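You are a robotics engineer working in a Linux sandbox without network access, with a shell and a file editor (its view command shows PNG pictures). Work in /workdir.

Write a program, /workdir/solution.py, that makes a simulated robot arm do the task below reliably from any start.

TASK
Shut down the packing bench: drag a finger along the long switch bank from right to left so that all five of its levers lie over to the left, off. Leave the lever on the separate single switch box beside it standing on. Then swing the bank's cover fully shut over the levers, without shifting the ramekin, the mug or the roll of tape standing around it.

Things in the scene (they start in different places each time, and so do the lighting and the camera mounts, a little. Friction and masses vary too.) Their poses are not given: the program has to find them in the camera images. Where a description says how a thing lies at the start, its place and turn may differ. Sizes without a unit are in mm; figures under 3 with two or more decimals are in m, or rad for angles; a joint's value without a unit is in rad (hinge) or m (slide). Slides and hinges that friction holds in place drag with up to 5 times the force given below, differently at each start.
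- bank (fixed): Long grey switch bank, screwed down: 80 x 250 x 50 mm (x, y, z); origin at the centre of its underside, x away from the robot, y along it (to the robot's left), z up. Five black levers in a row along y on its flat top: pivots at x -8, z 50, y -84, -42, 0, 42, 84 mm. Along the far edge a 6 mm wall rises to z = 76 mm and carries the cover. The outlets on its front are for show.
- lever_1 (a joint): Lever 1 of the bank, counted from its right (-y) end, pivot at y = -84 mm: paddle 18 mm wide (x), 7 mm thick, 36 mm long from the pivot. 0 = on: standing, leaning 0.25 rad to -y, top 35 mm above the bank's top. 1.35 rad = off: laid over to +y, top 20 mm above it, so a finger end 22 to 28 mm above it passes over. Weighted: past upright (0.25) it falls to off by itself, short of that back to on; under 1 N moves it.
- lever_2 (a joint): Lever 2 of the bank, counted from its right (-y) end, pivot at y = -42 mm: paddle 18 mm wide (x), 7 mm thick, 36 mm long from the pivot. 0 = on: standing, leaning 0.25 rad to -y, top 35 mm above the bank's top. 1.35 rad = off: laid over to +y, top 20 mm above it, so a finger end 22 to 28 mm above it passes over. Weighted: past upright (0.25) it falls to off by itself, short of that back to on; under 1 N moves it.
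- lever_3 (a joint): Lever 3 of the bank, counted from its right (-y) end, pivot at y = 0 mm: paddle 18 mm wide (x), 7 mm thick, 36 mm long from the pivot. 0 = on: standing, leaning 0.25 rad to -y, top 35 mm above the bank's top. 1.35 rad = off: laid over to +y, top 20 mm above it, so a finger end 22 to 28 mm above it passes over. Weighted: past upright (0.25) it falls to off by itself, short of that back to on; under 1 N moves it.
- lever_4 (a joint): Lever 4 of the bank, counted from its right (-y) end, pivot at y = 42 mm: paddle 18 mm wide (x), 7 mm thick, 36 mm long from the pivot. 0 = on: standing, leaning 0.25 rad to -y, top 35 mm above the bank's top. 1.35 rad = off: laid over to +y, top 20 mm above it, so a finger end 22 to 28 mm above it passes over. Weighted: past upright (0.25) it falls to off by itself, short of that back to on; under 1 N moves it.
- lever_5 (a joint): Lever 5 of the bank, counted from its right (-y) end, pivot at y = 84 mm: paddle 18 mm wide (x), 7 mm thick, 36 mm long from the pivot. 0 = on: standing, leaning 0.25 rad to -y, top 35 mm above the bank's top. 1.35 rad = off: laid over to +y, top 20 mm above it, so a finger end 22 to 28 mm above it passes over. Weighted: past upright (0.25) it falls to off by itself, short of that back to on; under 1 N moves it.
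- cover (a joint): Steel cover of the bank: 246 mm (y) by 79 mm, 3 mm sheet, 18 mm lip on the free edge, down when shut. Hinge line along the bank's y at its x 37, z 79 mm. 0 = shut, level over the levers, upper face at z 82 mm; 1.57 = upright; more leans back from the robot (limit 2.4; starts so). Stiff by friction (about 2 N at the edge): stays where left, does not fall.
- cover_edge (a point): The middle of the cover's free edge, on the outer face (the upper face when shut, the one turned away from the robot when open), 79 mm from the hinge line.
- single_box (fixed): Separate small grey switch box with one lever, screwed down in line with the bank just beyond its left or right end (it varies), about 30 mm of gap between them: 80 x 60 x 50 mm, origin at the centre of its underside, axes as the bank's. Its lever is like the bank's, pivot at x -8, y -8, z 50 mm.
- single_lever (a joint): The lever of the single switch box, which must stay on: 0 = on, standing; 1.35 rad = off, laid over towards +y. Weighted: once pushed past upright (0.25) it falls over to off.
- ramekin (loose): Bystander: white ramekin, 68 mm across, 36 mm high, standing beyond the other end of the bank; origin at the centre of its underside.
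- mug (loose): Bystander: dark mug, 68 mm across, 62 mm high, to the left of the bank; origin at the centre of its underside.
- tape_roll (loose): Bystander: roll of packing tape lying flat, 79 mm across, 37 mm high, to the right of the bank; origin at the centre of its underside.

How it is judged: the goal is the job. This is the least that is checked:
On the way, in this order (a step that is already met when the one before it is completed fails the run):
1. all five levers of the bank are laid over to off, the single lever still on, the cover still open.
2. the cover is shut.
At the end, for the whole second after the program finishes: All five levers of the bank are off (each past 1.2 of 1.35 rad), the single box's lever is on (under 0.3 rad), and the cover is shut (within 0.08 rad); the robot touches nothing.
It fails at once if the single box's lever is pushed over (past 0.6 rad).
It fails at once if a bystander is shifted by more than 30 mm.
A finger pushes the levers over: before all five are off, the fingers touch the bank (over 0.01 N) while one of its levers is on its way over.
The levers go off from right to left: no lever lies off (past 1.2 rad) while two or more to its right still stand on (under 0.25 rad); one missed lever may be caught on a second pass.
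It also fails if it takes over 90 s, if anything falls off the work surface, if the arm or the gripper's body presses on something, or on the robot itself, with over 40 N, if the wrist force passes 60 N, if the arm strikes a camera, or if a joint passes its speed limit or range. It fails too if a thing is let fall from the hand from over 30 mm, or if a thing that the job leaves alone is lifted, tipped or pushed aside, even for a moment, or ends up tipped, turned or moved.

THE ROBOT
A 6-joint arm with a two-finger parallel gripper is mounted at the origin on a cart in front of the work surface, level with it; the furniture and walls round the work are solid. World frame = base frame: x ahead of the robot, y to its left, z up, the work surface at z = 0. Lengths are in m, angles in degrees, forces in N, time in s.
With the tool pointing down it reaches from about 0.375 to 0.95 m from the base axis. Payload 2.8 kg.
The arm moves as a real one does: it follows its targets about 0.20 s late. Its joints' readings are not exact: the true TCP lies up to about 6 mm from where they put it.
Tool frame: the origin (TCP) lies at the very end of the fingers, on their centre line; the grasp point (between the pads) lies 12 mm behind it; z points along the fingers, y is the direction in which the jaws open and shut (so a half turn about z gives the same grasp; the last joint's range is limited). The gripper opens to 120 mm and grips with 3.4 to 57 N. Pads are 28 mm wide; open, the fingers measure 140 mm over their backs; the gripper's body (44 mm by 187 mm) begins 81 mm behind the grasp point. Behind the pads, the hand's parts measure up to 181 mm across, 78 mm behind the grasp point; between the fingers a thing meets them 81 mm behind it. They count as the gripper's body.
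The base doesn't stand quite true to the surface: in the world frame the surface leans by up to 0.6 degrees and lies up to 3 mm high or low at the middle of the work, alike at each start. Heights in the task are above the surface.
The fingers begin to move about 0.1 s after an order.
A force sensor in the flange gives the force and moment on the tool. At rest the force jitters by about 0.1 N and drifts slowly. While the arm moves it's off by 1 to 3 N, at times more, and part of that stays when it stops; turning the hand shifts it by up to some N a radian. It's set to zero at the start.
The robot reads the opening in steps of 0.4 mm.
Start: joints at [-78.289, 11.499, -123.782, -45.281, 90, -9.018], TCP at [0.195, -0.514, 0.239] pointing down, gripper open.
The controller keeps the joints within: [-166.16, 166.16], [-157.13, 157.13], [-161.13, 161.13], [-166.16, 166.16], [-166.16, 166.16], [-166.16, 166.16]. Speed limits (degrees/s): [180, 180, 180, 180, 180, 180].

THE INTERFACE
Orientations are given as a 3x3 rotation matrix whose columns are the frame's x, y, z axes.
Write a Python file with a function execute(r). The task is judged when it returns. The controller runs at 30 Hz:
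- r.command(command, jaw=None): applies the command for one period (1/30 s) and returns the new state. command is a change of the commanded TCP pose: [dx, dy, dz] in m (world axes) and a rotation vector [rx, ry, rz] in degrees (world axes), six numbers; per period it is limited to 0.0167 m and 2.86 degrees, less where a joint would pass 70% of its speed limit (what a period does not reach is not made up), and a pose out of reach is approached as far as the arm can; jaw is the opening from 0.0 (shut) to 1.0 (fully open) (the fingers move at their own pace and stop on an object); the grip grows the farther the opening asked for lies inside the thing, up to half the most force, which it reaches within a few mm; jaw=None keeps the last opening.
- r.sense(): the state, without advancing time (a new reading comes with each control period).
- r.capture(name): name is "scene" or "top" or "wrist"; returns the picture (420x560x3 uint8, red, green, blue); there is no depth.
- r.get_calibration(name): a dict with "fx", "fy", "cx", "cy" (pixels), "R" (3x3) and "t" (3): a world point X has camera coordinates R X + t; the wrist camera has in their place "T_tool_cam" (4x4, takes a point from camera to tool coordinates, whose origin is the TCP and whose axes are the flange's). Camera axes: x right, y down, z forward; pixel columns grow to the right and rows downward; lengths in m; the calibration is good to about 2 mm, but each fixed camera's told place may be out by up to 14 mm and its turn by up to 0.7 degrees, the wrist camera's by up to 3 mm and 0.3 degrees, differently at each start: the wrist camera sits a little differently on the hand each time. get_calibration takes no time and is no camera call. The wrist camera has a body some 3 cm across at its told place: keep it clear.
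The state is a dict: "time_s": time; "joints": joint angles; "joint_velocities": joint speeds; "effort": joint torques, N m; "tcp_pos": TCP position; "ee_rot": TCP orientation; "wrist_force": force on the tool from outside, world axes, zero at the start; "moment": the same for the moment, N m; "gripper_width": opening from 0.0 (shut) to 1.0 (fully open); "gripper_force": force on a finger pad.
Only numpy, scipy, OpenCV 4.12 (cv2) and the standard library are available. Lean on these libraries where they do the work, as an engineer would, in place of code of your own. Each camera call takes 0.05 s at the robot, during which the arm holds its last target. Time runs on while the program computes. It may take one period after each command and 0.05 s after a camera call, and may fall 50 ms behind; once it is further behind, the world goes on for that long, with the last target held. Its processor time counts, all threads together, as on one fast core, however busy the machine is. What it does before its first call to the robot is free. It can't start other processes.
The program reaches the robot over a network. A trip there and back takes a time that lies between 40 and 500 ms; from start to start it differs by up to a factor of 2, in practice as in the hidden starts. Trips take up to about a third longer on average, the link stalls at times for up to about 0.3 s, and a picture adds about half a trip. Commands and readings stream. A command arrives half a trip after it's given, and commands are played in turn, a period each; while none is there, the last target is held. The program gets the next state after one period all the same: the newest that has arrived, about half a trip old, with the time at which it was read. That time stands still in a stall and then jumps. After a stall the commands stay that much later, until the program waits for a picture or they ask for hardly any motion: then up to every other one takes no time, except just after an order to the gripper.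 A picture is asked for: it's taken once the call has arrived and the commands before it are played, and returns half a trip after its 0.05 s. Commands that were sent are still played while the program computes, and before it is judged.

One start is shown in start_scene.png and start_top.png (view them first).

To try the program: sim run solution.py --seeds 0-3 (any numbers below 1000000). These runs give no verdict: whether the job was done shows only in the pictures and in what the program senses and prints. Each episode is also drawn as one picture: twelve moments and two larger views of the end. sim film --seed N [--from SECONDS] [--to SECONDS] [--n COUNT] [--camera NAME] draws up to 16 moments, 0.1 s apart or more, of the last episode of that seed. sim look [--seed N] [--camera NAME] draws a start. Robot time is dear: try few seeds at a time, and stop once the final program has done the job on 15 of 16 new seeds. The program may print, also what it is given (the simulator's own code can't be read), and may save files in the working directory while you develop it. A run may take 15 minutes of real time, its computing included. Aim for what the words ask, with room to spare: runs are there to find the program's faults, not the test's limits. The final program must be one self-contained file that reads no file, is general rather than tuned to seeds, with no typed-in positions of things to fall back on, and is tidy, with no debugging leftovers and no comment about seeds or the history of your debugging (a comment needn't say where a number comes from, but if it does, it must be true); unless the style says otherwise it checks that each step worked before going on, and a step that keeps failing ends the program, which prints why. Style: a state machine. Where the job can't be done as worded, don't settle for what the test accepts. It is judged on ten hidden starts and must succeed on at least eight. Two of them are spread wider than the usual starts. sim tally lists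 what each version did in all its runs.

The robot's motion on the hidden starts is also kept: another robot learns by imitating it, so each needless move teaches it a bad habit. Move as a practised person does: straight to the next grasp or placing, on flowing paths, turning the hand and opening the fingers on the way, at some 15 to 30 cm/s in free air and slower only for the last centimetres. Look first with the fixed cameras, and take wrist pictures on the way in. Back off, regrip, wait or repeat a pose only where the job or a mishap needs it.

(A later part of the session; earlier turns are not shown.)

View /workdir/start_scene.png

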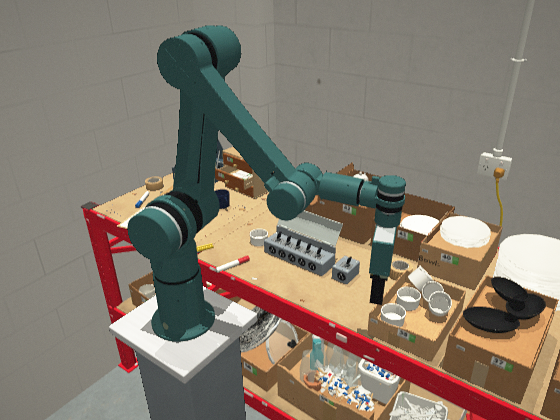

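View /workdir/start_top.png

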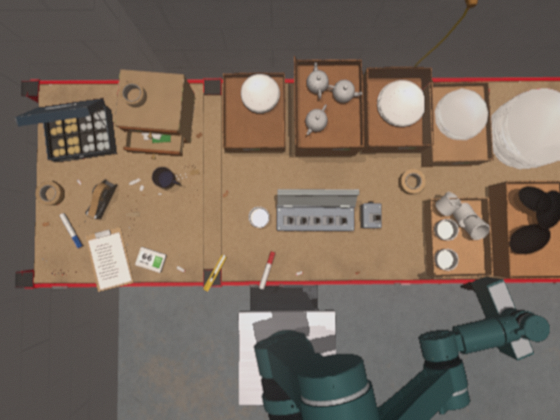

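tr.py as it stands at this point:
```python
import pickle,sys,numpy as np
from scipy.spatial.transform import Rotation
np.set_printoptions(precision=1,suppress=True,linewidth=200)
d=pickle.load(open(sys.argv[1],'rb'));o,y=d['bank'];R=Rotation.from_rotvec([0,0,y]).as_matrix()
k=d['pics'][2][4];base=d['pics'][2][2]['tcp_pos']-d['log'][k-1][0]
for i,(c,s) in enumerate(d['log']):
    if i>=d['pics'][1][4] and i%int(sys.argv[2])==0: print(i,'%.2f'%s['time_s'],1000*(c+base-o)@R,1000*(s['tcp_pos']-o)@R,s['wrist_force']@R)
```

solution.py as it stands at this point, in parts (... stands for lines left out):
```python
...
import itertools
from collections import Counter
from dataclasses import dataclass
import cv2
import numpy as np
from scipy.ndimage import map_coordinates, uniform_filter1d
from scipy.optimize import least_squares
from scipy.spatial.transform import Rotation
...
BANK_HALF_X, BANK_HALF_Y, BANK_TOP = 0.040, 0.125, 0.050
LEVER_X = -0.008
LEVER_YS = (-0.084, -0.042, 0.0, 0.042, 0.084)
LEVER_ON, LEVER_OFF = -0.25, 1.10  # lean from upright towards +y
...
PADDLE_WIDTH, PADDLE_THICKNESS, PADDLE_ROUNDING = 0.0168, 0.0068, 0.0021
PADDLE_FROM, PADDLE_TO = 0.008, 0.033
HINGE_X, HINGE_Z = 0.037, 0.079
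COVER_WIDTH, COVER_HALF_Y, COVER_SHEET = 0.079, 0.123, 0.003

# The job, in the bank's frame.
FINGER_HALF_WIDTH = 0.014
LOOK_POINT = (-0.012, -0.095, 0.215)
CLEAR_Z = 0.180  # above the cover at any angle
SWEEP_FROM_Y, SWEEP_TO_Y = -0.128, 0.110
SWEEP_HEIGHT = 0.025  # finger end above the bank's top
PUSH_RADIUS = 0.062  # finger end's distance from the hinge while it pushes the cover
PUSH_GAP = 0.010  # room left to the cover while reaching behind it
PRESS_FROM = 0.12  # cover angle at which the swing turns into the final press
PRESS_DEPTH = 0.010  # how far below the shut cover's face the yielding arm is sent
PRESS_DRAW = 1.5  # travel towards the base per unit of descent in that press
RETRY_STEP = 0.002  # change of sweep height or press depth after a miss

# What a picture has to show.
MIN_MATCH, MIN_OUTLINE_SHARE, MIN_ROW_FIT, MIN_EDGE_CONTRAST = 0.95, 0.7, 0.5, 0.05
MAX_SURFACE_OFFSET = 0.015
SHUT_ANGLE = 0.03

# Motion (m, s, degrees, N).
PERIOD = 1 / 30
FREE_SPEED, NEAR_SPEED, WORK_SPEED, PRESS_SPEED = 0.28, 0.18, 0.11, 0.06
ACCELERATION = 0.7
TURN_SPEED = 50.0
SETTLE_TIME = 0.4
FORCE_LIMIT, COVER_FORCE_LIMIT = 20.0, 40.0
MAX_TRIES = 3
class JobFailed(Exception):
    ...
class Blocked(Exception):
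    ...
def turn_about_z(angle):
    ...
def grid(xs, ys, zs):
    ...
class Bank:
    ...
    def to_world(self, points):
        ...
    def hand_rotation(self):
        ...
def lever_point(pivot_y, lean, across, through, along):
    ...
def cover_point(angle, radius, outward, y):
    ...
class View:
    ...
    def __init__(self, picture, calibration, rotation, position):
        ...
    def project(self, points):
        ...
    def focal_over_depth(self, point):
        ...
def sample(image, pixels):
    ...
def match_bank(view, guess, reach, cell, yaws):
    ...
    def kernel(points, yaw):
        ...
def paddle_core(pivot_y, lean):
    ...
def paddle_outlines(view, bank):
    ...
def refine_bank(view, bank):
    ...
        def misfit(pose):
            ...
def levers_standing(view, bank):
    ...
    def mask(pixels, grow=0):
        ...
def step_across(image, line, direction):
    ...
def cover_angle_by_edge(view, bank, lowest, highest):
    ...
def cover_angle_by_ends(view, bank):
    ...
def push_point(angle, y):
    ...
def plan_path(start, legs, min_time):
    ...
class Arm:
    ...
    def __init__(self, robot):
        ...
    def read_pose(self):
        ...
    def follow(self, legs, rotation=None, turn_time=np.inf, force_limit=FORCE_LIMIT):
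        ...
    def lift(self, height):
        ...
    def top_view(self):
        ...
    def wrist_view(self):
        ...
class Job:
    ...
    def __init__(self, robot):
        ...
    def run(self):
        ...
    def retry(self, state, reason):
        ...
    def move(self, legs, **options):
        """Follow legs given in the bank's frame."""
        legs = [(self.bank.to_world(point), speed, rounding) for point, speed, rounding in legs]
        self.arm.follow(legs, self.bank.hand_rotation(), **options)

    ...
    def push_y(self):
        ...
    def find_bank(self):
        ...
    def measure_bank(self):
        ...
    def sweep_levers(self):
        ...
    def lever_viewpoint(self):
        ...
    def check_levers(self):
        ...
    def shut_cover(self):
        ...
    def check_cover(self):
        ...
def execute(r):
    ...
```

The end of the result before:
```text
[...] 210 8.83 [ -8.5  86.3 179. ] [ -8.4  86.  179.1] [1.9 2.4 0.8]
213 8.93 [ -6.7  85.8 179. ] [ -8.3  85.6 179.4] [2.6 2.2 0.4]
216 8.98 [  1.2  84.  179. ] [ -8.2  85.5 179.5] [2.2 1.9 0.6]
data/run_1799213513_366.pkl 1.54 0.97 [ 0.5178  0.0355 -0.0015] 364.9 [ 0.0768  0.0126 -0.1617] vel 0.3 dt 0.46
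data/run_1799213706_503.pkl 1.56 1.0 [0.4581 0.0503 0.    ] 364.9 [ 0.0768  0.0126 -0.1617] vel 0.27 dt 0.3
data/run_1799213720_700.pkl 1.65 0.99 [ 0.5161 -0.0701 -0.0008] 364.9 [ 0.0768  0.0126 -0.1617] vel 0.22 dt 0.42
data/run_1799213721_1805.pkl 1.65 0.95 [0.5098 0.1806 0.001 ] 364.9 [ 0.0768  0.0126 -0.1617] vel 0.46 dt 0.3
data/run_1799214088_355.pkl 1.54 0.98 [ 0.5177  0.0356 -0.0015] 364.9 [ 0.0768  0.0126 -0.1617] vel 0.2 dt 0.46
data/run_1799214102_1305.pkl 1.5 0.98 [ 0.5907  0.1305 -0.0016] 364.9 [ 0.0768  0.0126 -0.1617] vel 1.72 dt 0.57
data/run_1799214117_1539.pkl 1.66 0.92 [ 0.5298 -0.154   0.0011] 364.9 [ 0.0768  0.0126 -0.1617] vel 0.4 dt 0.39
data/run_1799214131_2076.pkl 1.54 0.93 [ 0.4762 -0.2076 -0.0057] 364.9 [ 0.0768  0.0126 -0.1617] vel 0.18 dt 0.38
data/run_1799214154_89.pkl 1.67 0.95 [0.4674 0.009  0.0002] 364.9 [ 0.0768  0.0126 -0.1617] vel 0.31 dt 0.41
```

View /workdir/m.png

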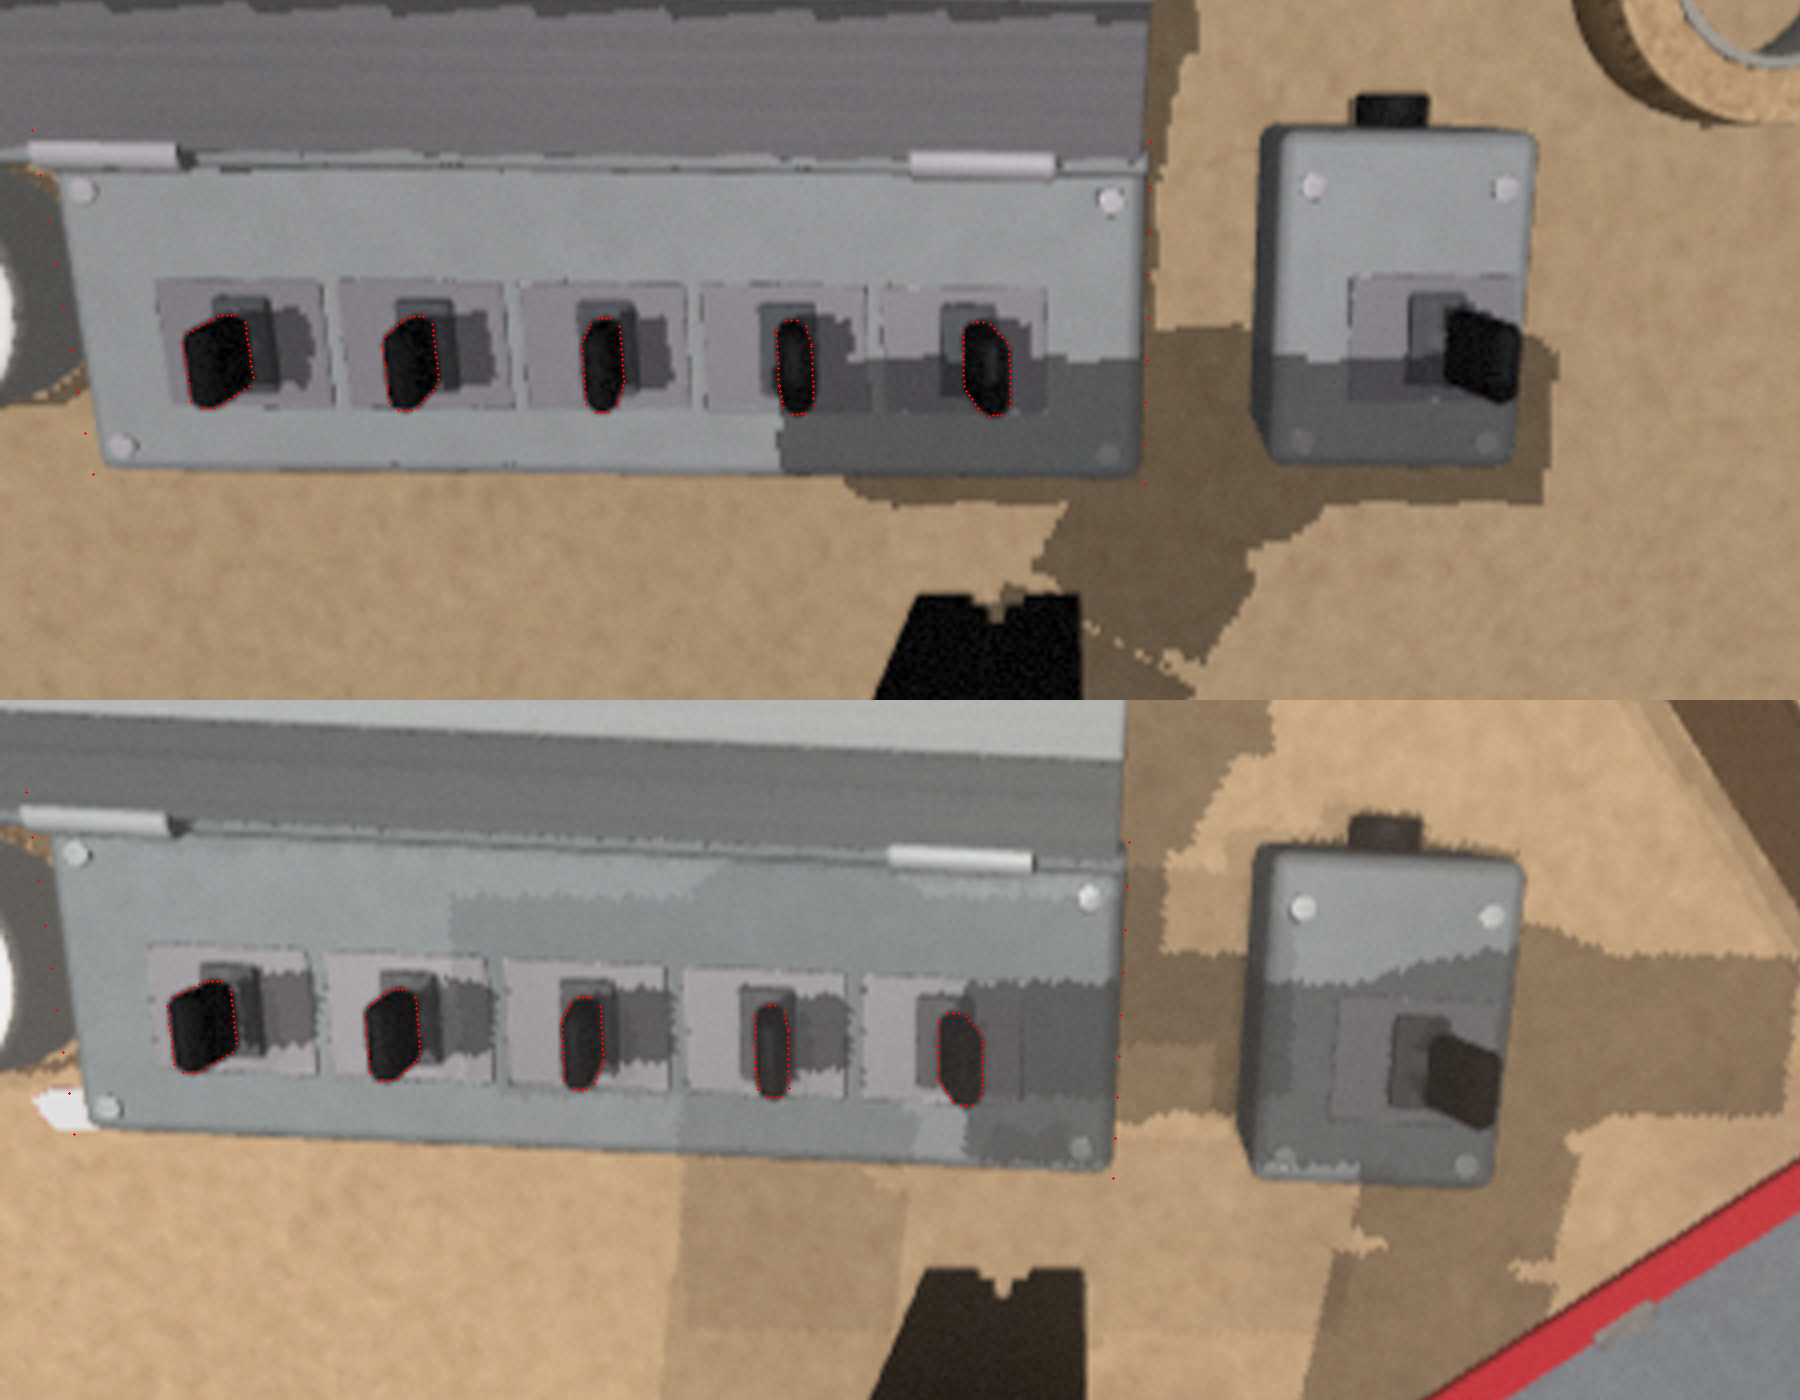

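```bash
cd /workdir; python3 tr.py data/run_1799214154_89.pkl 2 | tail -36; echo;  python3 tr.py data/run_1799214088_355.pkl 2 | tail -36
```

```text
274 10.97 [  8.5  60.  124. ] [ 77.7  60.5 139.7] [9.9 4.4 6. ]
276 11.00 [  3.4  60.  118.7] [ 74.4  60.5 140.8] [10.5  4.5  6.2]
278 11.07 [ -0.9  60.  112.8] [ 66.6  60.2 141.6] [8.5 2.3 5.2]
280 11.13 [ -4.5  60.  106.4] [ 59.   60.1 142. ] [7.3 2.7 4.6]
282 11.21 [-7.4 60.  99.7] [ 50.6  60.1 141.6] [6.9 2.8 4. ]
284 11.28 [-9.3 60.  93.6] [ 43.1  60.  140.6] [6.9 3.  5.3]
286 11.38 [-11.3  60.6  89.2] [ 32.2  59.9 137.4] [7.  3.2 6.3]
288 11.44 [-14.5  62.   86.2] [ 25.7  59.9 135.4] [ 7.8  3.  -0.1]
290 11.51 [-17.6  63.5  84. ] [ 20.3  59.9 132.9] [7.1 4.5 3.1]
292 11.57 [-20.6  64.9  81.8] [ 14.6  59.7 128.9] [4.8 4.4 5.4]
294 11.64 [-23.6  66.3  79.5] [  9.4  59.2 123.9] [4.3 4.3 6.3]
296 11.71 [-26.6  67.7  77.3] [  4.8  58.8 118.2] [1.8 4.3 7. ]
298 11.78 [-29.6  69.1  75.1] [  0.7  58.6 111.9] [1.6 3.2 6.6]
300 11.84 [-32.3  70.4  73.1] [ -2.8  58.6 105.3] [0.5 2.8 6.1]
302 11.89 [-33.6  71.   72.1] [ -4.8  58.7 101. ] [1.4 1.9 4. ]
304 11.96 [-33.8  71.1  72. ] [-6.2 58.8 97.5] [2.5 3.  5.3]
306 12.02 [-33.8  71.   72.2] [-7.1 58.9 95.1] [4.8 1.7 4.1]
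308 12.07 [-33.6  70.4  73.8] [-8.  59.  93.5] [6.1 0.2 3.1]
310 12.13 [-33.   68.8  78. ] [-10.5  59.9  91. ] [5.6 0.7 3.8]
312 12.21 [-32.1  66.1  85.2] [-14.1  61.5  87.9] [5.8 0.5 3.9]
314 12.28 [-30.8  62.2  95.3] [-18.2  63.4  84.5] [6.  0.4 3. ]
316 12.34 [-29.2  57.3 108.3] [-20.8  64.6  82.4] [ 5.3  3.3 12.5]
318 12.40 [-27.2  51.3 124.1] [-20.9  64.6  82.3] [ 7.6  2.2 17.9]
320 12.47 [-25.1  45.2 140.2] [-20.9  64.6  82.3] [ 9.2  1.4 25.3]
322 12.57 [-23.3  39.9 153.9] [-20.9  64.6  82.4] [11.9  2.3 30.8]
324 12.63 [-22.   35.8 164.7] [-21.   64.6  82.5] [14.6  1.3 28.3]
326 12.69 [-21.   32.8 172.5] [-21.   64.6  82.5] [15.1  2.  27.1]
328 12.69 [-20.3  30.9 177.5] [-21.   64.6  82.5] [15.1  2.  27.1]
330 12.72 [-20.   30.1 179.6] [-21.1  64.6  82.6] [18.9  0.2 18.7]
332 12.78 [-20.  30. 180.] [-25.2  65.   82.6] [12.4  0.2 10.5]
334 12.85 [-20.  30. 180.] [-32.4  66.7  82.9] [ 2.6  1.3 -1.4]
336 13.03 [-20.  30. 180.] [-31.7  57.8 110.3] [1.3 2.  0.7]
338 13.08 [-20.  30. 180.] [-29.7  53.3 121.1] [2.4 2.  0.4]
340 13.15 [-20.  30. 180.] [-27.2  47.6 135.4] [2.8 2.6 0.2]
342 13.22 [-20.  30. 180.] [-25.2  42.2 149.5] [2.4 2.2 1. ]
344 13.29 [-20.  30. 180.] [-23.9  38.5 159.6] [2.6 1.7 0.5]

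272 11.14 [ 14.2  45.5 128.8] [ 86.8  45.3 136.7] [11.   1.7 -2.7]
274 11.21 [  8.6  45.5 124.1] [ 81.4  45.3 138.8] [11.6  0.2  3.1]
276 11.26 [  3.5  45.5 118.8] [ 76.9  45.3 140.4] [12.   1.5  2.1]
278 11.32 [ -0.8  45.5 112.9] [ 70.5  45.3 142.1] [10.2  0.7  3.6]
280 11.42 [ -4.5  45.5 106.5] [ 61.2  45.3 143.6] [10.8  1.7  6.2]
282 11.48 [-7.3 45.5 99.8] [ 54.6  45.4 144. ] [11.   1.1  5.7]
284 11.55 [-9.3 45.5 93.6] [ 48.2  45.3 143.8] [10.5  1.8  8.6]
286 11.62 [-11.5  45.3  89.2] [ 42.1  45.4 143. ] [ 9.5  2.5 12. ]
288 11.68 [-15.   45.1  86.2] [ 36.   45.4 141.2] [ 8.   1.7 14.3]
290 11.74 [-18.4  44.8  83.9] [ 30.1  45.3 138.3] [ 7.   2.7 15.5]
292 11.74 [-21.7  44.5  81.7] [ 30.1  45.3 138.3] [ 7.   2.7 15.5]
294 11.80 [-25.   44.3  79.5] [ 24.5  45.3 135.7] [ 6.   2.4 12.9]
296 11.87 [-28.3  44.   77.3] [ 19.5  45.3 132.8] [ 4.2  1.7 16. ]
298 11.94 [-31.6  43.7  75.1] [ 14.1  45.2 127.6] [ 2.7  1.3 17.3]
300 12.01 [-34.6  43.5  73.1] [  8.9  45.1 121.2] [-0.5  1.2 17.4]
302 12.07 [-36.   43.4  72.1] [  4.3  45.1 114. ] [-2.3  1.3 16.3]
304 12.22 [-36.2  43.4  72. ] [-3.4 45.2 99.8] [ 1.4  1.3 11.6]
306 12.28 [-36.2  43.3  72.2] [-4.4 45.2 97.4] [ 4.8  1.4 10.9]
308 12.34 [-35.9  43.   73.9] [-5.3 45.2 95.4] [10.1  2.   9.4]
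310 12.41 [-35.3  42.2  78.3] [-6.6 45.  93.8] [11.5  3.   9.3]
312 12.50 [-34.1  40.7  85.9] [-11.3  44.3  90.2] [11.1  1.   8.7]
314 12.57 [-32.5  38.7  96.4] [-15.1  44.   87.5] [9.6 1.5 8.7]
316 12.63 [-30.5  36.1 110. ] [-18.7  43.6  84.9] [8.2 0.6 9.7]
318 12.70 [-28.   33.  126.4] [-21.3  43.4  83.1] [ 7.6  1.2 15.2]
320 12.77 [-25.6  29.9 142.7] [-21.4  43.4  83.1] [10.3  2.6 15. ]
322 12.81 [-23.6  27.3 156.1] [-21.4  43.4  83.1] [11.2  2.6 14.2]
324 12.86 [-22.   25.3 166.6] [-21.5  43.4  83.1] [11.8  2.7 14.6]
326 12.93 [-20.9  23.9 174. ] [-21.6  43.4  83.1] [12.4  2.8 14.3]
328 13.01 [-20.3  23.1 178.3] [-21.7  43.4  83.1] [12.8  3.8 13.4]
330 13.07 [-20.   22.8 179.8] [-24.5  42.6  83.1] [7.  2.  7.7]
332 13.14 [-20.   22.7 180. ] [-30.9  41.3  83.3] [-1.1  0.8 -0.9]
334 13.18 [-20.   22.7 180. ] [-32.5  40.7  86.5] [-1.1  0.8 -3. ]
336 13.25 [-20.   22.7 180. ] [-31.9  38.7  96.6] [0.7 2.  1.5]
338 13.32 [-20.   22.7 180. ] [-33.   36.7 107.5] [-0.2  1.9 -1.5]
340 13.39 [-20.   22.7 180. ] [-29.3  33.5 124.5] [ 0.8  1.2 -0.3]
342 13.46 [-20.   22.7 180. ] [-26.4  30.7 139.1] [0.2 0.3 1. ]
```

```bash
cd /workdir; python3 - <<'E'
s=open('solution.py').read()
def rep(a,b):
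    global s
    assert s.count(a)==1,a
    s=s.replace(a,b)
rep('SWEEP_HEIGHT = 0.025 ','SWEEP_HEIGHT = 0.026 ')
rep('SHUT_ANGLE = 0.03','SHUT_ANGLE = 0.02')
rep('RETRY_STEP = 0.002','RETRY_STEP = 0.003')
rep('''        legs = [(self.bank.to_world(point), speed, rounding) for point, speed, rounding in legs]
        self.arm.follow(legs, self.bank.hand_rotation(), **options)
''','''        # The wrist camera's height for the surface and the nominal z = 0 are each good to
        # some 3 mm, so the hand goes by their mean.
        bank = Bank(self.bank.origin * [1.0, 1.0, 0.5], self.bank.yaw)
        legs = [(bank.to_world(point), speed, rounding) for point, speed, rounding in legs]
        self.arm.follow(legs, bank.hand_rotation(), **options)
''')
open('solution.py','w').write(s)
E
cat solution.py wrap.py | sed 's/^SWEEP_HEIGHT = 0.026/SWEEP_HEIGHT = 0.038/; s/^PRESS_DEPTH = 0.010/PRESS_DEPTH = -0.005/; s/^RETRY_STEP = 0.003/RETRY_STEP = 0.012/' > dev.py; sim run dev.py --seeds 218; cat solution.py
```

```text
seed 218: stopped at 21.98 s: the program stopped with an error, or used up its computing time (21.98 s, 0.12 s of it while the program computed)
  peaks (forces smoothed over 0.04 s; joint_speed as a share of its limit): {'wrist_N': 15.49, 'joint_speed': 0.21}
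  printed:
    Traceback (most recent call last):
      File "/workdir/dev.py", line 514, in execute
        print('sweep z %.1f..%.1f F %.1f | press zmin %.1f F %.1f | j3 %.1f'%(P[a:b][m,2].min()-50,np.percentile(P[a:b][m,2],90)-50,F[a:b].max(),P[b:,2].min(),F[b:].max(),min(s['joints'][2] for c,s in rec.log)))
                                                                              ~~~~~~~~~~~~~~~^^
    ValueError: zero-size array to reduction operation minimum which has no identity
    bank at [ 0.5772  0.1231 -0.0029] m, turned 0.3 degrees, cover at 2.06 rad
    sweep_levers again: levers [1 2 3 4 5] are still on
    all five levers are off
    shut_cover again: the cover is still 0.14 rad open
    the cover is shut (0.010 rad)
    data/run_1799214250_1231.pkl
seed 218 drawn, picture: /workdir/pics/film_12_218.png
1 run
"""Shut down the packing bench: sweep the bank's five levers off, then swing its cover shut.

The top camera finds the bank and the wrist camera measures it on the way in. The shut
fingers then act as one finger: they drag along the lever row, reach behind the cover and
carry it round its hinge. A wrist picture checks each of the two results.
"""

import itertools
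from collections import Counter
from dataclasses import dataclass

import cv2
import numpy as np
from scipy.ndimage import map_coordinates, uniform_filter1d
from scipy.optimize import least_squares
from scipy.spatial.transform import Rotation

# The bank in its own frame (m, rad).
BANK_HALF_X, BANK_HALF_Y, BANK_TOP = 0.040, 0.125, 0.050
LEVER_X = -0.008
LEVER_YS = (-0.084, -0.042, 0.0, 0.042, 0.084)
LEVER_ON, LEVER_OFF = -0.25, 1.10  # lean from upright towards +y
# A lever's black paddle as it shows in wrist pictures: a rounded box on a short stem.
PADDLE_WIDTH, PADDLE_THICKNESS, PADDLE_ROUNDING = 0.0168, 0.0068, 0.0021
PADDLE_FROM, PADDLE_TO = 0.008, 0.033
HINGE_X, HINGE_Z = 0.037, 0.079
COVER_WIDTH, COVER_HALF_Y, COVER_SHEET = 0.079, 0.123, 0.003

# The job, in the bank's frame.
FINGER_HALF_WIDTH = 0.014
LOOK_POINT = (-0.012, -0.095, 0.215)
CLEAR_Z = 0.180  # above the cover at any angle
SWEEP_FROM_Y, SWEEP_TO_Y = -0.128, 0.110
SWEEP_HEIGHT = 0.026  # finger end above the bank's top
PUSH_RADIUS = 0.062  # finger end's distance from the hinge while it pushes the cover
PUSH_GAP = 0.010  # room left to the cover while reaching behind it
PRESS_FROM = 0.12  # cover angle at which the swing turns into the final press
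PRESS_DEPTH = 0.010  # how far below the shut cover's face the yielding arm is sent
PRESS_DRAW = 1.5  # travel towards the base per unit of descent in that press
RETRY_STEP = 0.003  # change of sweep height or press depth after a miss

# What a picture has to show.
MIN_MATCH, MIN_OUTLINE_SHARE, MIN_ROW_FIT, MIN_EDGE_CONTRAST = 0.95, 0.7, 0.5, 0.05
MAX_SURFACE_OFFSET = 0.015
SHUT_ANGLE = 0.02

# Motion (m, s, degrees, N).
PERIOD = 1 / 30
FREE_SPEED, NEAR_SPEED, WORK_SPEED, PRESS_SPEED = 0.28, 0.18, 0.11, 0.06
ACCELERATION = 0.7
TURN_SPEED = 50.0
SETTLE_TIME = 0.4
FORCE_LIMIT, COVER_FORCE_LIMIT = 20.0, 40.0
MAX_TRIES = 3


class JobFailed(Exception):
    """A step keeps failing."""


class Blocked(Exception):
    """The hand met more force than the step calls for."""


def turn_about_z(angle):
    return Rotation.from_rotvec([0.0, 0.0, angle]).as_matrix()


def grid(xs, ys, zs):
    return np.array(list(itertools.product(xs, ys, zs)), dtype=float)


@dataclass
class Bank:
    """Pose of the bank in the world."""

    origin: np.ndarray
    yaw: float

    def to_world(self, points):
        return np.asarray(points) @ turn_about_z(self.yaw).T + self.origin

    def hand_rotation(self):
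        """Fingers down, jaws along the bank, wrist camera on the far side."""
        return turn_about_z(self.yaw) @ np.diag([1.0, -1.0, -1.0])


def lever_point(pivot_y, lean, across, through, along):
    """Bank coordinates of a point given in a paddle's own axes."""
    sin, cos = np.sin(lean), np.cos(lean)
    return [LEVER_X + across, pivot_y + along * sin + through * cos,
            BANK_TOP + along * cos - through * sin]


def cover_point(angle, radius, outward, y):
    """Bank coordinates of a point `radius` from the hinge and `outward` of the sheet's inside."""
    sin, cos = np.sin(angle), np.cos(angle)
    return np.stack(np.broadcast_arrays(HINGE_X - radius * cos + outward * sin, y,
                                        HINGE_Z + radius * sin + outward * cos), axis=-1)


class View:
    """A picture with the camera pose it was taken from."""

    def __init__(self, picture, calibration, rotation, position):
        self.rotation, self.position = rotation, position
        self.matrix = np.array([[calibration["fx"], 0.0, calibration["cx"]],
                                [0.0, calibration["fy"], calibration["cy"]],
                                [0.0, 0.0, 1.0]])
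        colour = cv2.GaussianBlur(picture.astype(np.float32), (0, 0), 0.7) + 10.0
        self.brightness = colour.mean(axis=2)
        # The bench and cartons are brown and the bank is grey, in light and in shadow.
        self.warmth = (colour[..., 0] - colour[..., 2]) / (colour[..., 0] + colour[..., 2])

    def project(self, points):
        rays = (points - self.position) @ (self.matrix @ self.rotation).T
        return rays[..., :2] / rays[..., 2:]

    def focal_over_depth(self, point):
        return self.matrix[0, 0] / ((point - self.position) @ self.rotation[2])


def sample(image, pixels):
    return map_coordinates(image, [pixels[..., 1], pixels[..., 0]], order=1, mode="nearest")


def match_bank(view, guess, reach, cell, yaws):
    """Search round `guess` for a grey block with a row of five dark levers: (score, pose)."""
    margin = round(0.17 / cell)
    half = round(reach / cell) + margin
    to_plane = np.array([[cell, 0.0, guess[0] - half * cell],
                         [0.0, cell, guess[1] - half * cell],
                         [0.0, 0.0, BANK_TOP]])
    homography = view.matrix @ view.rotation @ (to_plane - np.outer(view.position, [0, 0, 1]))
    warmth, brightness = (
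        cv2.warpPerspective(image, homography, (2 * half + 1,) * 2, borderMode=cv2.BORDER_REPLICATE,
                            flags=cv2.INTER_LINEAR | cv2.WARP_INVERSE_MAP)
        for image in (view.warmth, np.log(view.brightness)))
    grey = np.clip((0.15 - warmth) / 0.1, 0.0, 1.0)
    window = np.ones((2 * round(0.014 / cell) + 1,) * 2)
    dark = np.minimum(cv2.morphologyEx(brightness, cv2.MORPH_BLACKHAT, window), 1.0)

    top = grid(np.arange(-0.06, 0.045, 0.002), np.arange(-0.144, 0.145, 0.002), [BANK_TOP])
    outside = np.maximum(-top[:, 0] - BANK_HALF_X, np.abs(top[:, 1]) - BANK_HALF_Y)
    block, surround = top[outside < -0.002], top[outside > 0.004]
    deck = block[np.abs(block[:, 0] - LEVER_X) < 0.025]
    paddles = np.array([lever_point(y, LEVER_ON, *p) for y in LEVER_YS for p in grid(
        np.linspace(-0.007, 0.007, 8), (-0.002, 0.0, 0.002), np.linspace(0.010, 0.031, 6))])

    def kernel(points, yaw):
        rays = Bank(np.r_[guess, 0.0], yaw).to_world(points) - view.position
        hits = view.position + rays * (BANK_TOP - view.position[2]) / rays[:, 2:]
        cells = np.rint((hits[:, :2] - guess) / cell).astype(int) + margin
        size = 2 * margin + 1
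        counts = np.bincount(cells[:, 1] * size + cells[:, 0], minlength=size * size)
        return (counts.reshape(size, size) / len(points)).astype(np.float32)

    found = []
    for yaw in yaws:
        scores = (cv2.matchTemplate(grey, kernel(block, yaw) - kernel(surround, yaw), cv2.TM_CCORR)
                  + cv2.matchTemplate(dark, kernel(paddles, yaw) - kernel(deck, yaw), cv2.TM_CCORR))
        _, score, _, place = cv2.minMaxLoc(scores)
        shift = (np.array(place) + margin - half) * cell
        found.append((score, Bank(np.r_[guess + shift, 0.0], yaw)))
    return max(found, key=lambda candidate: candidate[0])


def paddle_core(pivot_y, lean):
    """Corners of the box that, grown by the rounding, makes a paddle."""
    across = PADDLE_WIDTH / 2 - PADDLE_ROUNDING
    through = PADDLE_THICKNESS / 2 - PADDLE_ROUNDING
    along = (PADDLE_FROM + PADDLE_ROUNDING, PADDLE_TO - PADDLE_ROUNDING)
    return np.array([lever_point(pivot_y, lean, *corner)
                     for corner in grid((-across, across), (-through, through), along)])


def paddle_outlines(view, bank):
    """Outlines of the standing paddles: core points, outward pixel normals, pixel offsets."""
    outline = []
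    for pivot_y in LEVER_YS:
        core = paddle_core(pivot_y, LEVER_ON)
        pixels = view.project(bank.to_world(core))
        offset = PADDLE_ROUNDING * view.focal_over_depth(bank.to_world(core[0]))
        hull = cv2.convexHull(pixels.astype(np.float32), returnPoints=False).ravel()
        for i, j in zip(hull, np.roll(hull, -1)):
            side = pixels[j] - pixels[i]
            length = np.linalg.norm(side)
            normal = np.array([side[1], -side[0]]) / length
            outline += [(point, normal, offset) for point in np.linspace(core[i], core[j], int(length / 1.5) + 2)]
    return (np.array(column) for column in zip(*outline))


def refine_bank(view, bank):
    """Fit place, height and yaw to the standing paddles' outlines: (share that fits, pose)."""
    for reach in (4.0, 3.0, 2.0, 2.0, 1.5):
        points, normals, offsets = paddle_outlines(view, bank)
        steps = np.arange(-reach, reach + 0.01, 0.1)
        outline = view.project(bank.to_world(points)) + offsets[:, None] * normals
        along = normals[:, None]
        probes = outline[:, None] + steps[None, :, None] * along
        outer, inner = (sample(view.brightness, probes + side * along) for side in (0.7, -0.7))
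        # The black paddle makes the largest ratio; its edge is the steepest point near there.
        contrast = np.log(outer / inner)
        near = np.abs(steps - steps[contrast.argmax(axis=1), None]) < 1.0
        edges = outline + steps[np.where(near, outer - inner, -np.inf).argmax(axis=1), None] * normals
        weights = np.clip(contrast.max(axis=1) / 0.5, 0.0, 1.0)

        def misfit(pose):
            pixels = view.project(Bank(pose[:3], pose[3]).to_world(points))
            return ((pixels - edges) * normals).sum(axis=1) + offsets

        pose = least_squares(lambda p: weights * misfit(p), np.r_[bank.origin, bank.yaw],
                             loss="soft_l1", f_scale=0.3, x_scale=[1, 1, 3, 10]).x
        bank = Bank(pose[:3], pose[3])
    return np.mean((np.abs(misfit(pose)) < 0.7) & (weights > 0.3)), bank


def levers_standing(view, bank):
    """Which levers stand on, by the best-fitting silhouette of the row: (fit, flags)."""
    corners = view.project(bank.to_world(grid(
        (LEVER_X - 0.011, LEVER_X + 0.011), (-0.100, 0.120), (BANK_TOP, BANK_TOP + 0.035))))

    def mask(pixels, grow=0):
        image = np.zeros(view.brightness.shape, np.uint8)
        hull = cv2.convexHull(np.rint(pixels).astype(np.int32))
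        cv2.fillConvexPoly(image, hull, 1)
        cv2.polylines(image, [hull], True, 1, 2 * grow + 1)
        return image > 0

    row = mask(corners)
    grow = int(PADDLE_ROUNDING * view.focal_over_depth(bank.to_world([LEVER_X, 0.0, BANK_TOP])))
    shapes = [[mask(view.project(bank.to_world(paddle_core(y, lean))), grow)[row]
               for lean in (LEVER_OFF, LEVER_ON)] for y in LEVER_YS]
    dark = -np.log(view.brightness[row])
    fits = []
    for flags in itertools.product((False, True), repeat=len(LEVER_YS)):
        silhouette = np.any([shape[on] for shape, on in zip(shapes, flags)], axis=0)
        fits.append((np.corrcoef(silhouette, dark)[0, 1], flags))
    return max(fits)


def step_across(image, line, direction):
    """Size of the step in `image` across each candidate line of pixels."""
    return np.abs(np.median(sample(image, line + direction) - sample(image, line - direction), axis=1))


def cover_angle_by_edge(view, bank, lowest, highest):
    """The cover's angle from where its free edge meets the bench: (contrast, angle)."""
    angles = np.arange(lowest, highest, 0.005)
    edge = cover_point(angles[:, None], COVER_WIDTH, COVER_SHEET, np.linspace(-0.11, 0.11, 45))
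    contrast = step_across(view.warmth, view.project(bank.to_world(edge)), (0.0, 1.0))
    return contrast.max(), angles[contrast.argmax()]


def cover_angle_by_ends(view, bank):
    """The angle of a nearly shut cover from its two ends, which look wider apart as it lifts."""
    angles = np.arange(-0.1, 0.9, 0.005)
    contrast = np.zeros(len(angles))
    for y in (-COVER_HALF_Y, COVER_HALF_Y):
        end = cover_point(angles[:, None], np.linspace(0.045, 0.076, 16), COVER_SHEET, y)
        line = view.project(bank.to_world(end))
        contrast += step_across(view.warmth, line, (1.0, 0.0))
        contrast += 0.2 * step_across(np.log(view.brightness), line, (1.0, 0.0))
    return angles[contrast.argmax()]


def push_point(angle, y):
    """Where the TCP is when the upright finger's near side touches the cover at `angle`."""
    if angle > np.pi / 2:
        corner = cover_point(angle, COVER_WIDTH, COVER_SHEET, y)
        corner[2] -= COVER_WIDTH - PUSH_RADIUS
    else:
        corner = cover_point(angle, PUSH_RADIUS, COVER_SHEET, y)
    return corner + [FINGER_HALF_WIDTH, 0.0, 0.0]


def plan_path(start, legs, min_time):
    """One position per period along legs of (end point, speed, rounding of the corner there)."""
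    corners = [start] + [leg[0] for leg in legs]
    points, limits = [start], [0.0]
    for i, (corner, speed, rounding) in enumerate(legs, 1):
        arrive = leave = corner
        if i < len(legs):
            arrive, leave = (
                corner + (other - corner) * min(0.49, rounding / np.linalg.norm(other - corner))
                for other in (corners[i - 1], corners[i + 1]))
        count = int(np.linalg.norm(arrive - points[-1]) / 0.001) + 2
        stretch = list(np.linspace(points[-1], arrive, count)[1:])
        if i < len(legs):
            u = np.linspace(0.0, 1.0, int(2 * rounding / 0.001) + 2)[1:, None]
            stretch += list((1 - u) ** 2 * arrive + 2 * u * (1 - u) * corner + u ** 2 * leave)
        points += stretch
        limits += [speed] * len(stretch)

    points, speeds = np.array(points), np.array(limits)
    steps = np.diff(points, axis=0)
    lengths = np.linalg.norm(steps, axis=1) + 1e-9
    turns = np.linalg.norm(np.diff(steps / lengths[:, None], axis=0), axis=1)
    curvature = 2 * turns / (lengths[:-1] + lengths[1:]) + 1e-9
    speeds[1:-1] = np.minimum(speeds[1:-1], np.sqrt(ACCELERATION / curvature))
    speeds[-1] = 0.0
    for i, length in enumerate(lengths):
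        speeds[i + 1] = min(speeds[i + 1], np.sqrt(speeds[i] ** 2 + 2 * ACCELERATION * length))
    for i, length in reversed(list(enumerate(lengths))):
        speeds[i] = min(speeds[i], np.sqrt(speeds[i + 1] ** 2 + 2 * ACCELERATION * length))
    times = np.r_[0.0, np.cumsum(2 * lengths / (speeds[:-1] + speeds[1:] + 1e-6))]
    times *= max(1.0, min_time / times[-1])
    ticks = np.arange(-PERIOD, times[-1] + 2 * PERIOD, PERIOD)
    path = np.column_stack([np.interp(ticks, times, axis) for axis in points.T])
    return uniform_filter1d(path, 3, axis=0, mode="nearest")


class Arm:
    """Streams smooth paths to the robot, fingers shut, and takes its pictures."""

    def __init__(self, robot):
        self.robot = robot
        self.read_pose()

    def read_pose(self):
        state = self.robot.sense()
        self.position, self.rotation = np.array(state["tcp_pos"]), np.array(state["ee_rot"])

    def follow(self, legs, rotation=None, turn_time=np.inf, force_limit=FORCE_LIMIT):
        """Run along `legs`, turning the hand to `rotation` within the first `turn_time` s."""
        target = self.rotation if rotation is None else rotation
        turn = Rotation.from_matrix(target @ self.rotation.T).as_rotvec(degrees=True)
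        path = plan_path(self.position, legs, np.linalg.norm(turn) / TURN_SPEED)
        u = np.minimum(np.arange(len(path) + 1) / min(len(path), turn_time / PERIOD), 1.0)
        for point, share in zip(path, np.diff(u * u * (3 - 2 * u))):
            state = self.robot.command(np.r_[point - self.position, share * turn], 0.0)
            self.position = point
            self.rotation = Rotation.from_rotvec(share * turn, degrees=True).as_matrix() @ self.rotation
            force = np.linalg.norm(state["wrist_force"])
            if force > force_limit:
                raise Blocked(f"the hand met {force:.0f} N")

    def lift(self, height):
        """Rise straight out of a contact."""
        self.follow([(self.position + [0.0, 0.0, height], NEAR_SPEED, 0.0)], force_limit=np.inf)

    def top_view(self):
        calibration = self.robot.get_calibration("top")
        rotation = np.array(calibration["R"])
        return View(self.robot.capture("top"), calibration, rotation, -rotation.T @ calibration["t"])

    def wrist_view(self):
        """Let the arm catch up with its target, then take a picture from there."""
        for _ in range(round(SETTLE_TIME / PERIOD)):
            self.robot.command(np.zeros(6))
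        picture = self.robot.capture("wrist")
        self.read_pose()
        calibration = self.robot.get_calibration("wrist")
        mount = np.array(calibration["T_tool_cam"])
        return View(picture, calibration, (self.rotation @ mount[:3, :3]).T,
                    self.position + self.rotation @ mount[:3, 3])


class Job:
    """The state machine: each state does its step and returns the next state."""

    def __init__(self, robot):
        self.arm = Arm(robot)
        self.failures = Counter()
        self.bank = None
        self.cover = None
        self.sweep_height = SWEEP_HEIGHT
        self.sweep_blocked = False
        self.press_depth = PRESS_DEPTH

    def run(self):
        state = self.find_bank
        while state is not None:
            state = state()

    def retry(self, state, reason):
        """Go to `state` once more, unless it has had its tries."""
        self.failures[state.__name__] += 1
        if self.failures[state.__name__] >= MAX_TRIES:
            raise JobFailed(f"{state.__name__} failed {MAX_TRIES} times: {reason}")
        print(f"{state.__name__} again: {reason}")
        return state

    def move(self, legs, **options):
        """Follow legs given in the bank's frame."""
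        # The wrist camera's height for the surface and the nominal z = 0 are each good to
        # some 3 mm, so the hand goes by their mean.
        bank = Bank(self.bank.origin * [1.0, 1.0, 0.5], self.bank.yaw)
        legs = [(bank.to_world(point), speed, rounding) for point, speed, rounding in legs]
        self.arm.follow(legs, bank.hand_rotation(), **options)

    @property
    def push_y(self):
        """Where along the cover to push: towards the end with more room behind it."""
        return np.clip(0.03 + 0.2 * self.bank.yaw, -0.05, 0.06)

    def find_bank(self):
        view = self.arm.top_view()
        yaws = np.radians(np.arange(-60, 61, 4))
        score, bank = match_bank(view, view.position[:2], 0.40, 0.004, yaws)
        if score < MIN_MATCH:
            return self.retry(self.find_bank, f"no bank in the top picture (match {score:.2f})")
        self.bank = bank
        return self.measure_bank

    def measure_bank(self):
        self.move([(LOOK_POINT, FREE_SPEED, 0.0)])
        view = self.arm.wrist_view()
        yaws = self.bank.yaw + np.radians(np.arange(-6, 7, 2))
        score, bank = match_bank(view, self.bank.origin[:2], 0.06, 0.002, yaws)
        if score < MIN_MATCH:
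            return self.retry(self.measure_bank, f"no bank in the wrist picture (match {score:.2f})")
        self.bank = bank
        share, bank = refine_bank(view, bank)
        if share < MIN_OUTLINE_SHARE or abs(bank.origin[2]) > MAX_SURFACE_OFFSET:
            return self.retry(self.measure_bank, f"the levers' outlines do not fit ({share:.0%})")
        self.bank = bank
        contrast, self.cover = cover_angle_by_edge(view, bank, 1.75, 2.46)
        if contrast < MIN_EDGE_CONTRAST:
            return self.retry(self.measure_bank, "the open cover's edge does not show")
        print(f"bank at {bank.origin.round(4)} m, turned {np.degrees(bank.yaw):.1f} degrees, "
              f"cover at {self.cover:.2f} rad")
        return self.sweep_levers

    def sweep_levers(self):
        z = BANK_TOP + self.sweep_height
        self.sweep_blocked = False
        try:
            self.move([((LEVER_X, SWEEP_FROM_Y, z + 0.05), FREE_SPEED, 0.025),
                       ((LEVER_X, SWEEP_FROM_Y, z), NEAR_SPEED, 0.018),
                       ((LEVER_X, SWEEP_TO_Y, z), WORK_SPEED, 0.015),
                       (self.lever_viewpoint(), FREE_SPEED, 0.0)], turn_time=0.7)
        except Blocked as reason:
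            print(f"sweep stopped: {reason}")
            self.sweep_blocked = True
            self.arm.lift(0.04)
            self.move([(self.lever_viewpoint(), FREE_SPEED, 0.0)], force_limit=np.inf)
        return self.check_levers

    def lever_viewpoint(self):
        """A view of the whole row, on the way from the sweep's end to behind the cover."""
        return LEVER_X, (SWEEP_TO_Y + self.push_y) / 2, CLEAR_Z

    def check_levers(self):
        fit, standing = levers_standing(self.arm.wrist_view(), self.bank)
        if fit < MIN_ROW_FIT:
            return self.retry(self.check_levers, f"the levers cannot be made out (fit {fit:.2f})")
        if any(standing):
            self.sweep_height += RETRY_STEP if self.sweep_blocked else -RETRY_STEP
            return self.retry(self.sweep_levers, f"levers {np.flatnonzero(standing) + 1} are still on")
        print("all five levers are off")
        return self.shut_cover

    def shut_cover(self):
        y = self.push_y
        lean = min(self.cover, np.pi / 2)
        behind = push_point(self.cover, y) + PUSH_GAP * np.array([np.sin(lean), 0.0, np.cos(lean)])
        legs = [((behind[0], y, CLEAR_Z), FREE_SPEED, 0.020), (behind, NEAR_SPEED, 0.005)]
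        angles = np.linspace(self.cover, PRESS_FROM, int(self.cover / 0.1) + 2)[1:]
        legs += [(push_point(angle, y), WORK_SPEED, 0.004) for angle in angles]

        # Pressed straight down the finger would wedge; drawn towards the base as it goes
        # down it makes the arm yield like a spring.
        end = push_point(PRESS_FROM, y)
        descent = end[2] - push_point(0.0, y)[2] + self.press_depth
        inward = np.r_[-self.bank.to_world(end)[:2], 0.0] @ turn_about_z(self.bank.yaw)
        end += descent * (PRESS_DRAW * inward / np.linalg.norm(inward) - [0.0, 0.0, 1.0])
        try:
            self.move(legs + [(end, PRESS_SPEED, 0.0)], force_limit=COVER_FORCE_LIMIT)
        except Blocked as reason:
            print(f"swing stopped: {reason}")
            self.arm.lift(0.05)
        return self.check_cover

    def check_cover(self):
        self.move([((-0.02, self.push_y / 2, CLEAR_Z), FREE_SPEED, 0.0)], force_limit=np.inf)
        view = self.arm.wrist_view()
        contrast, _ = cover_angle_by_edge(view, self.bank, -0.15, 0.40)
        if contrast < MIN_EDGE_CONTRAST:
            return self.retry(self.shut_cover, "the cover does not lie over the levers")
        angle = cover_angle_by_ends(view, self.bank)
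        if angle > SHUT_ANGLE:
            self.cover = angle + PRESS_FROM
            self.press_depth += RETRY_STEP
            return self.retry(self.shut_cover, f"the cover is still {angle:.2f} rad open")
        print(f"the cover is shut ({angle:.3f} rad)")
        return None


def execute(r):
    try:
        Job(r).run()
    except (JobFailed, Blocked) as reason:
        print(f"stopped: {reason}")
```

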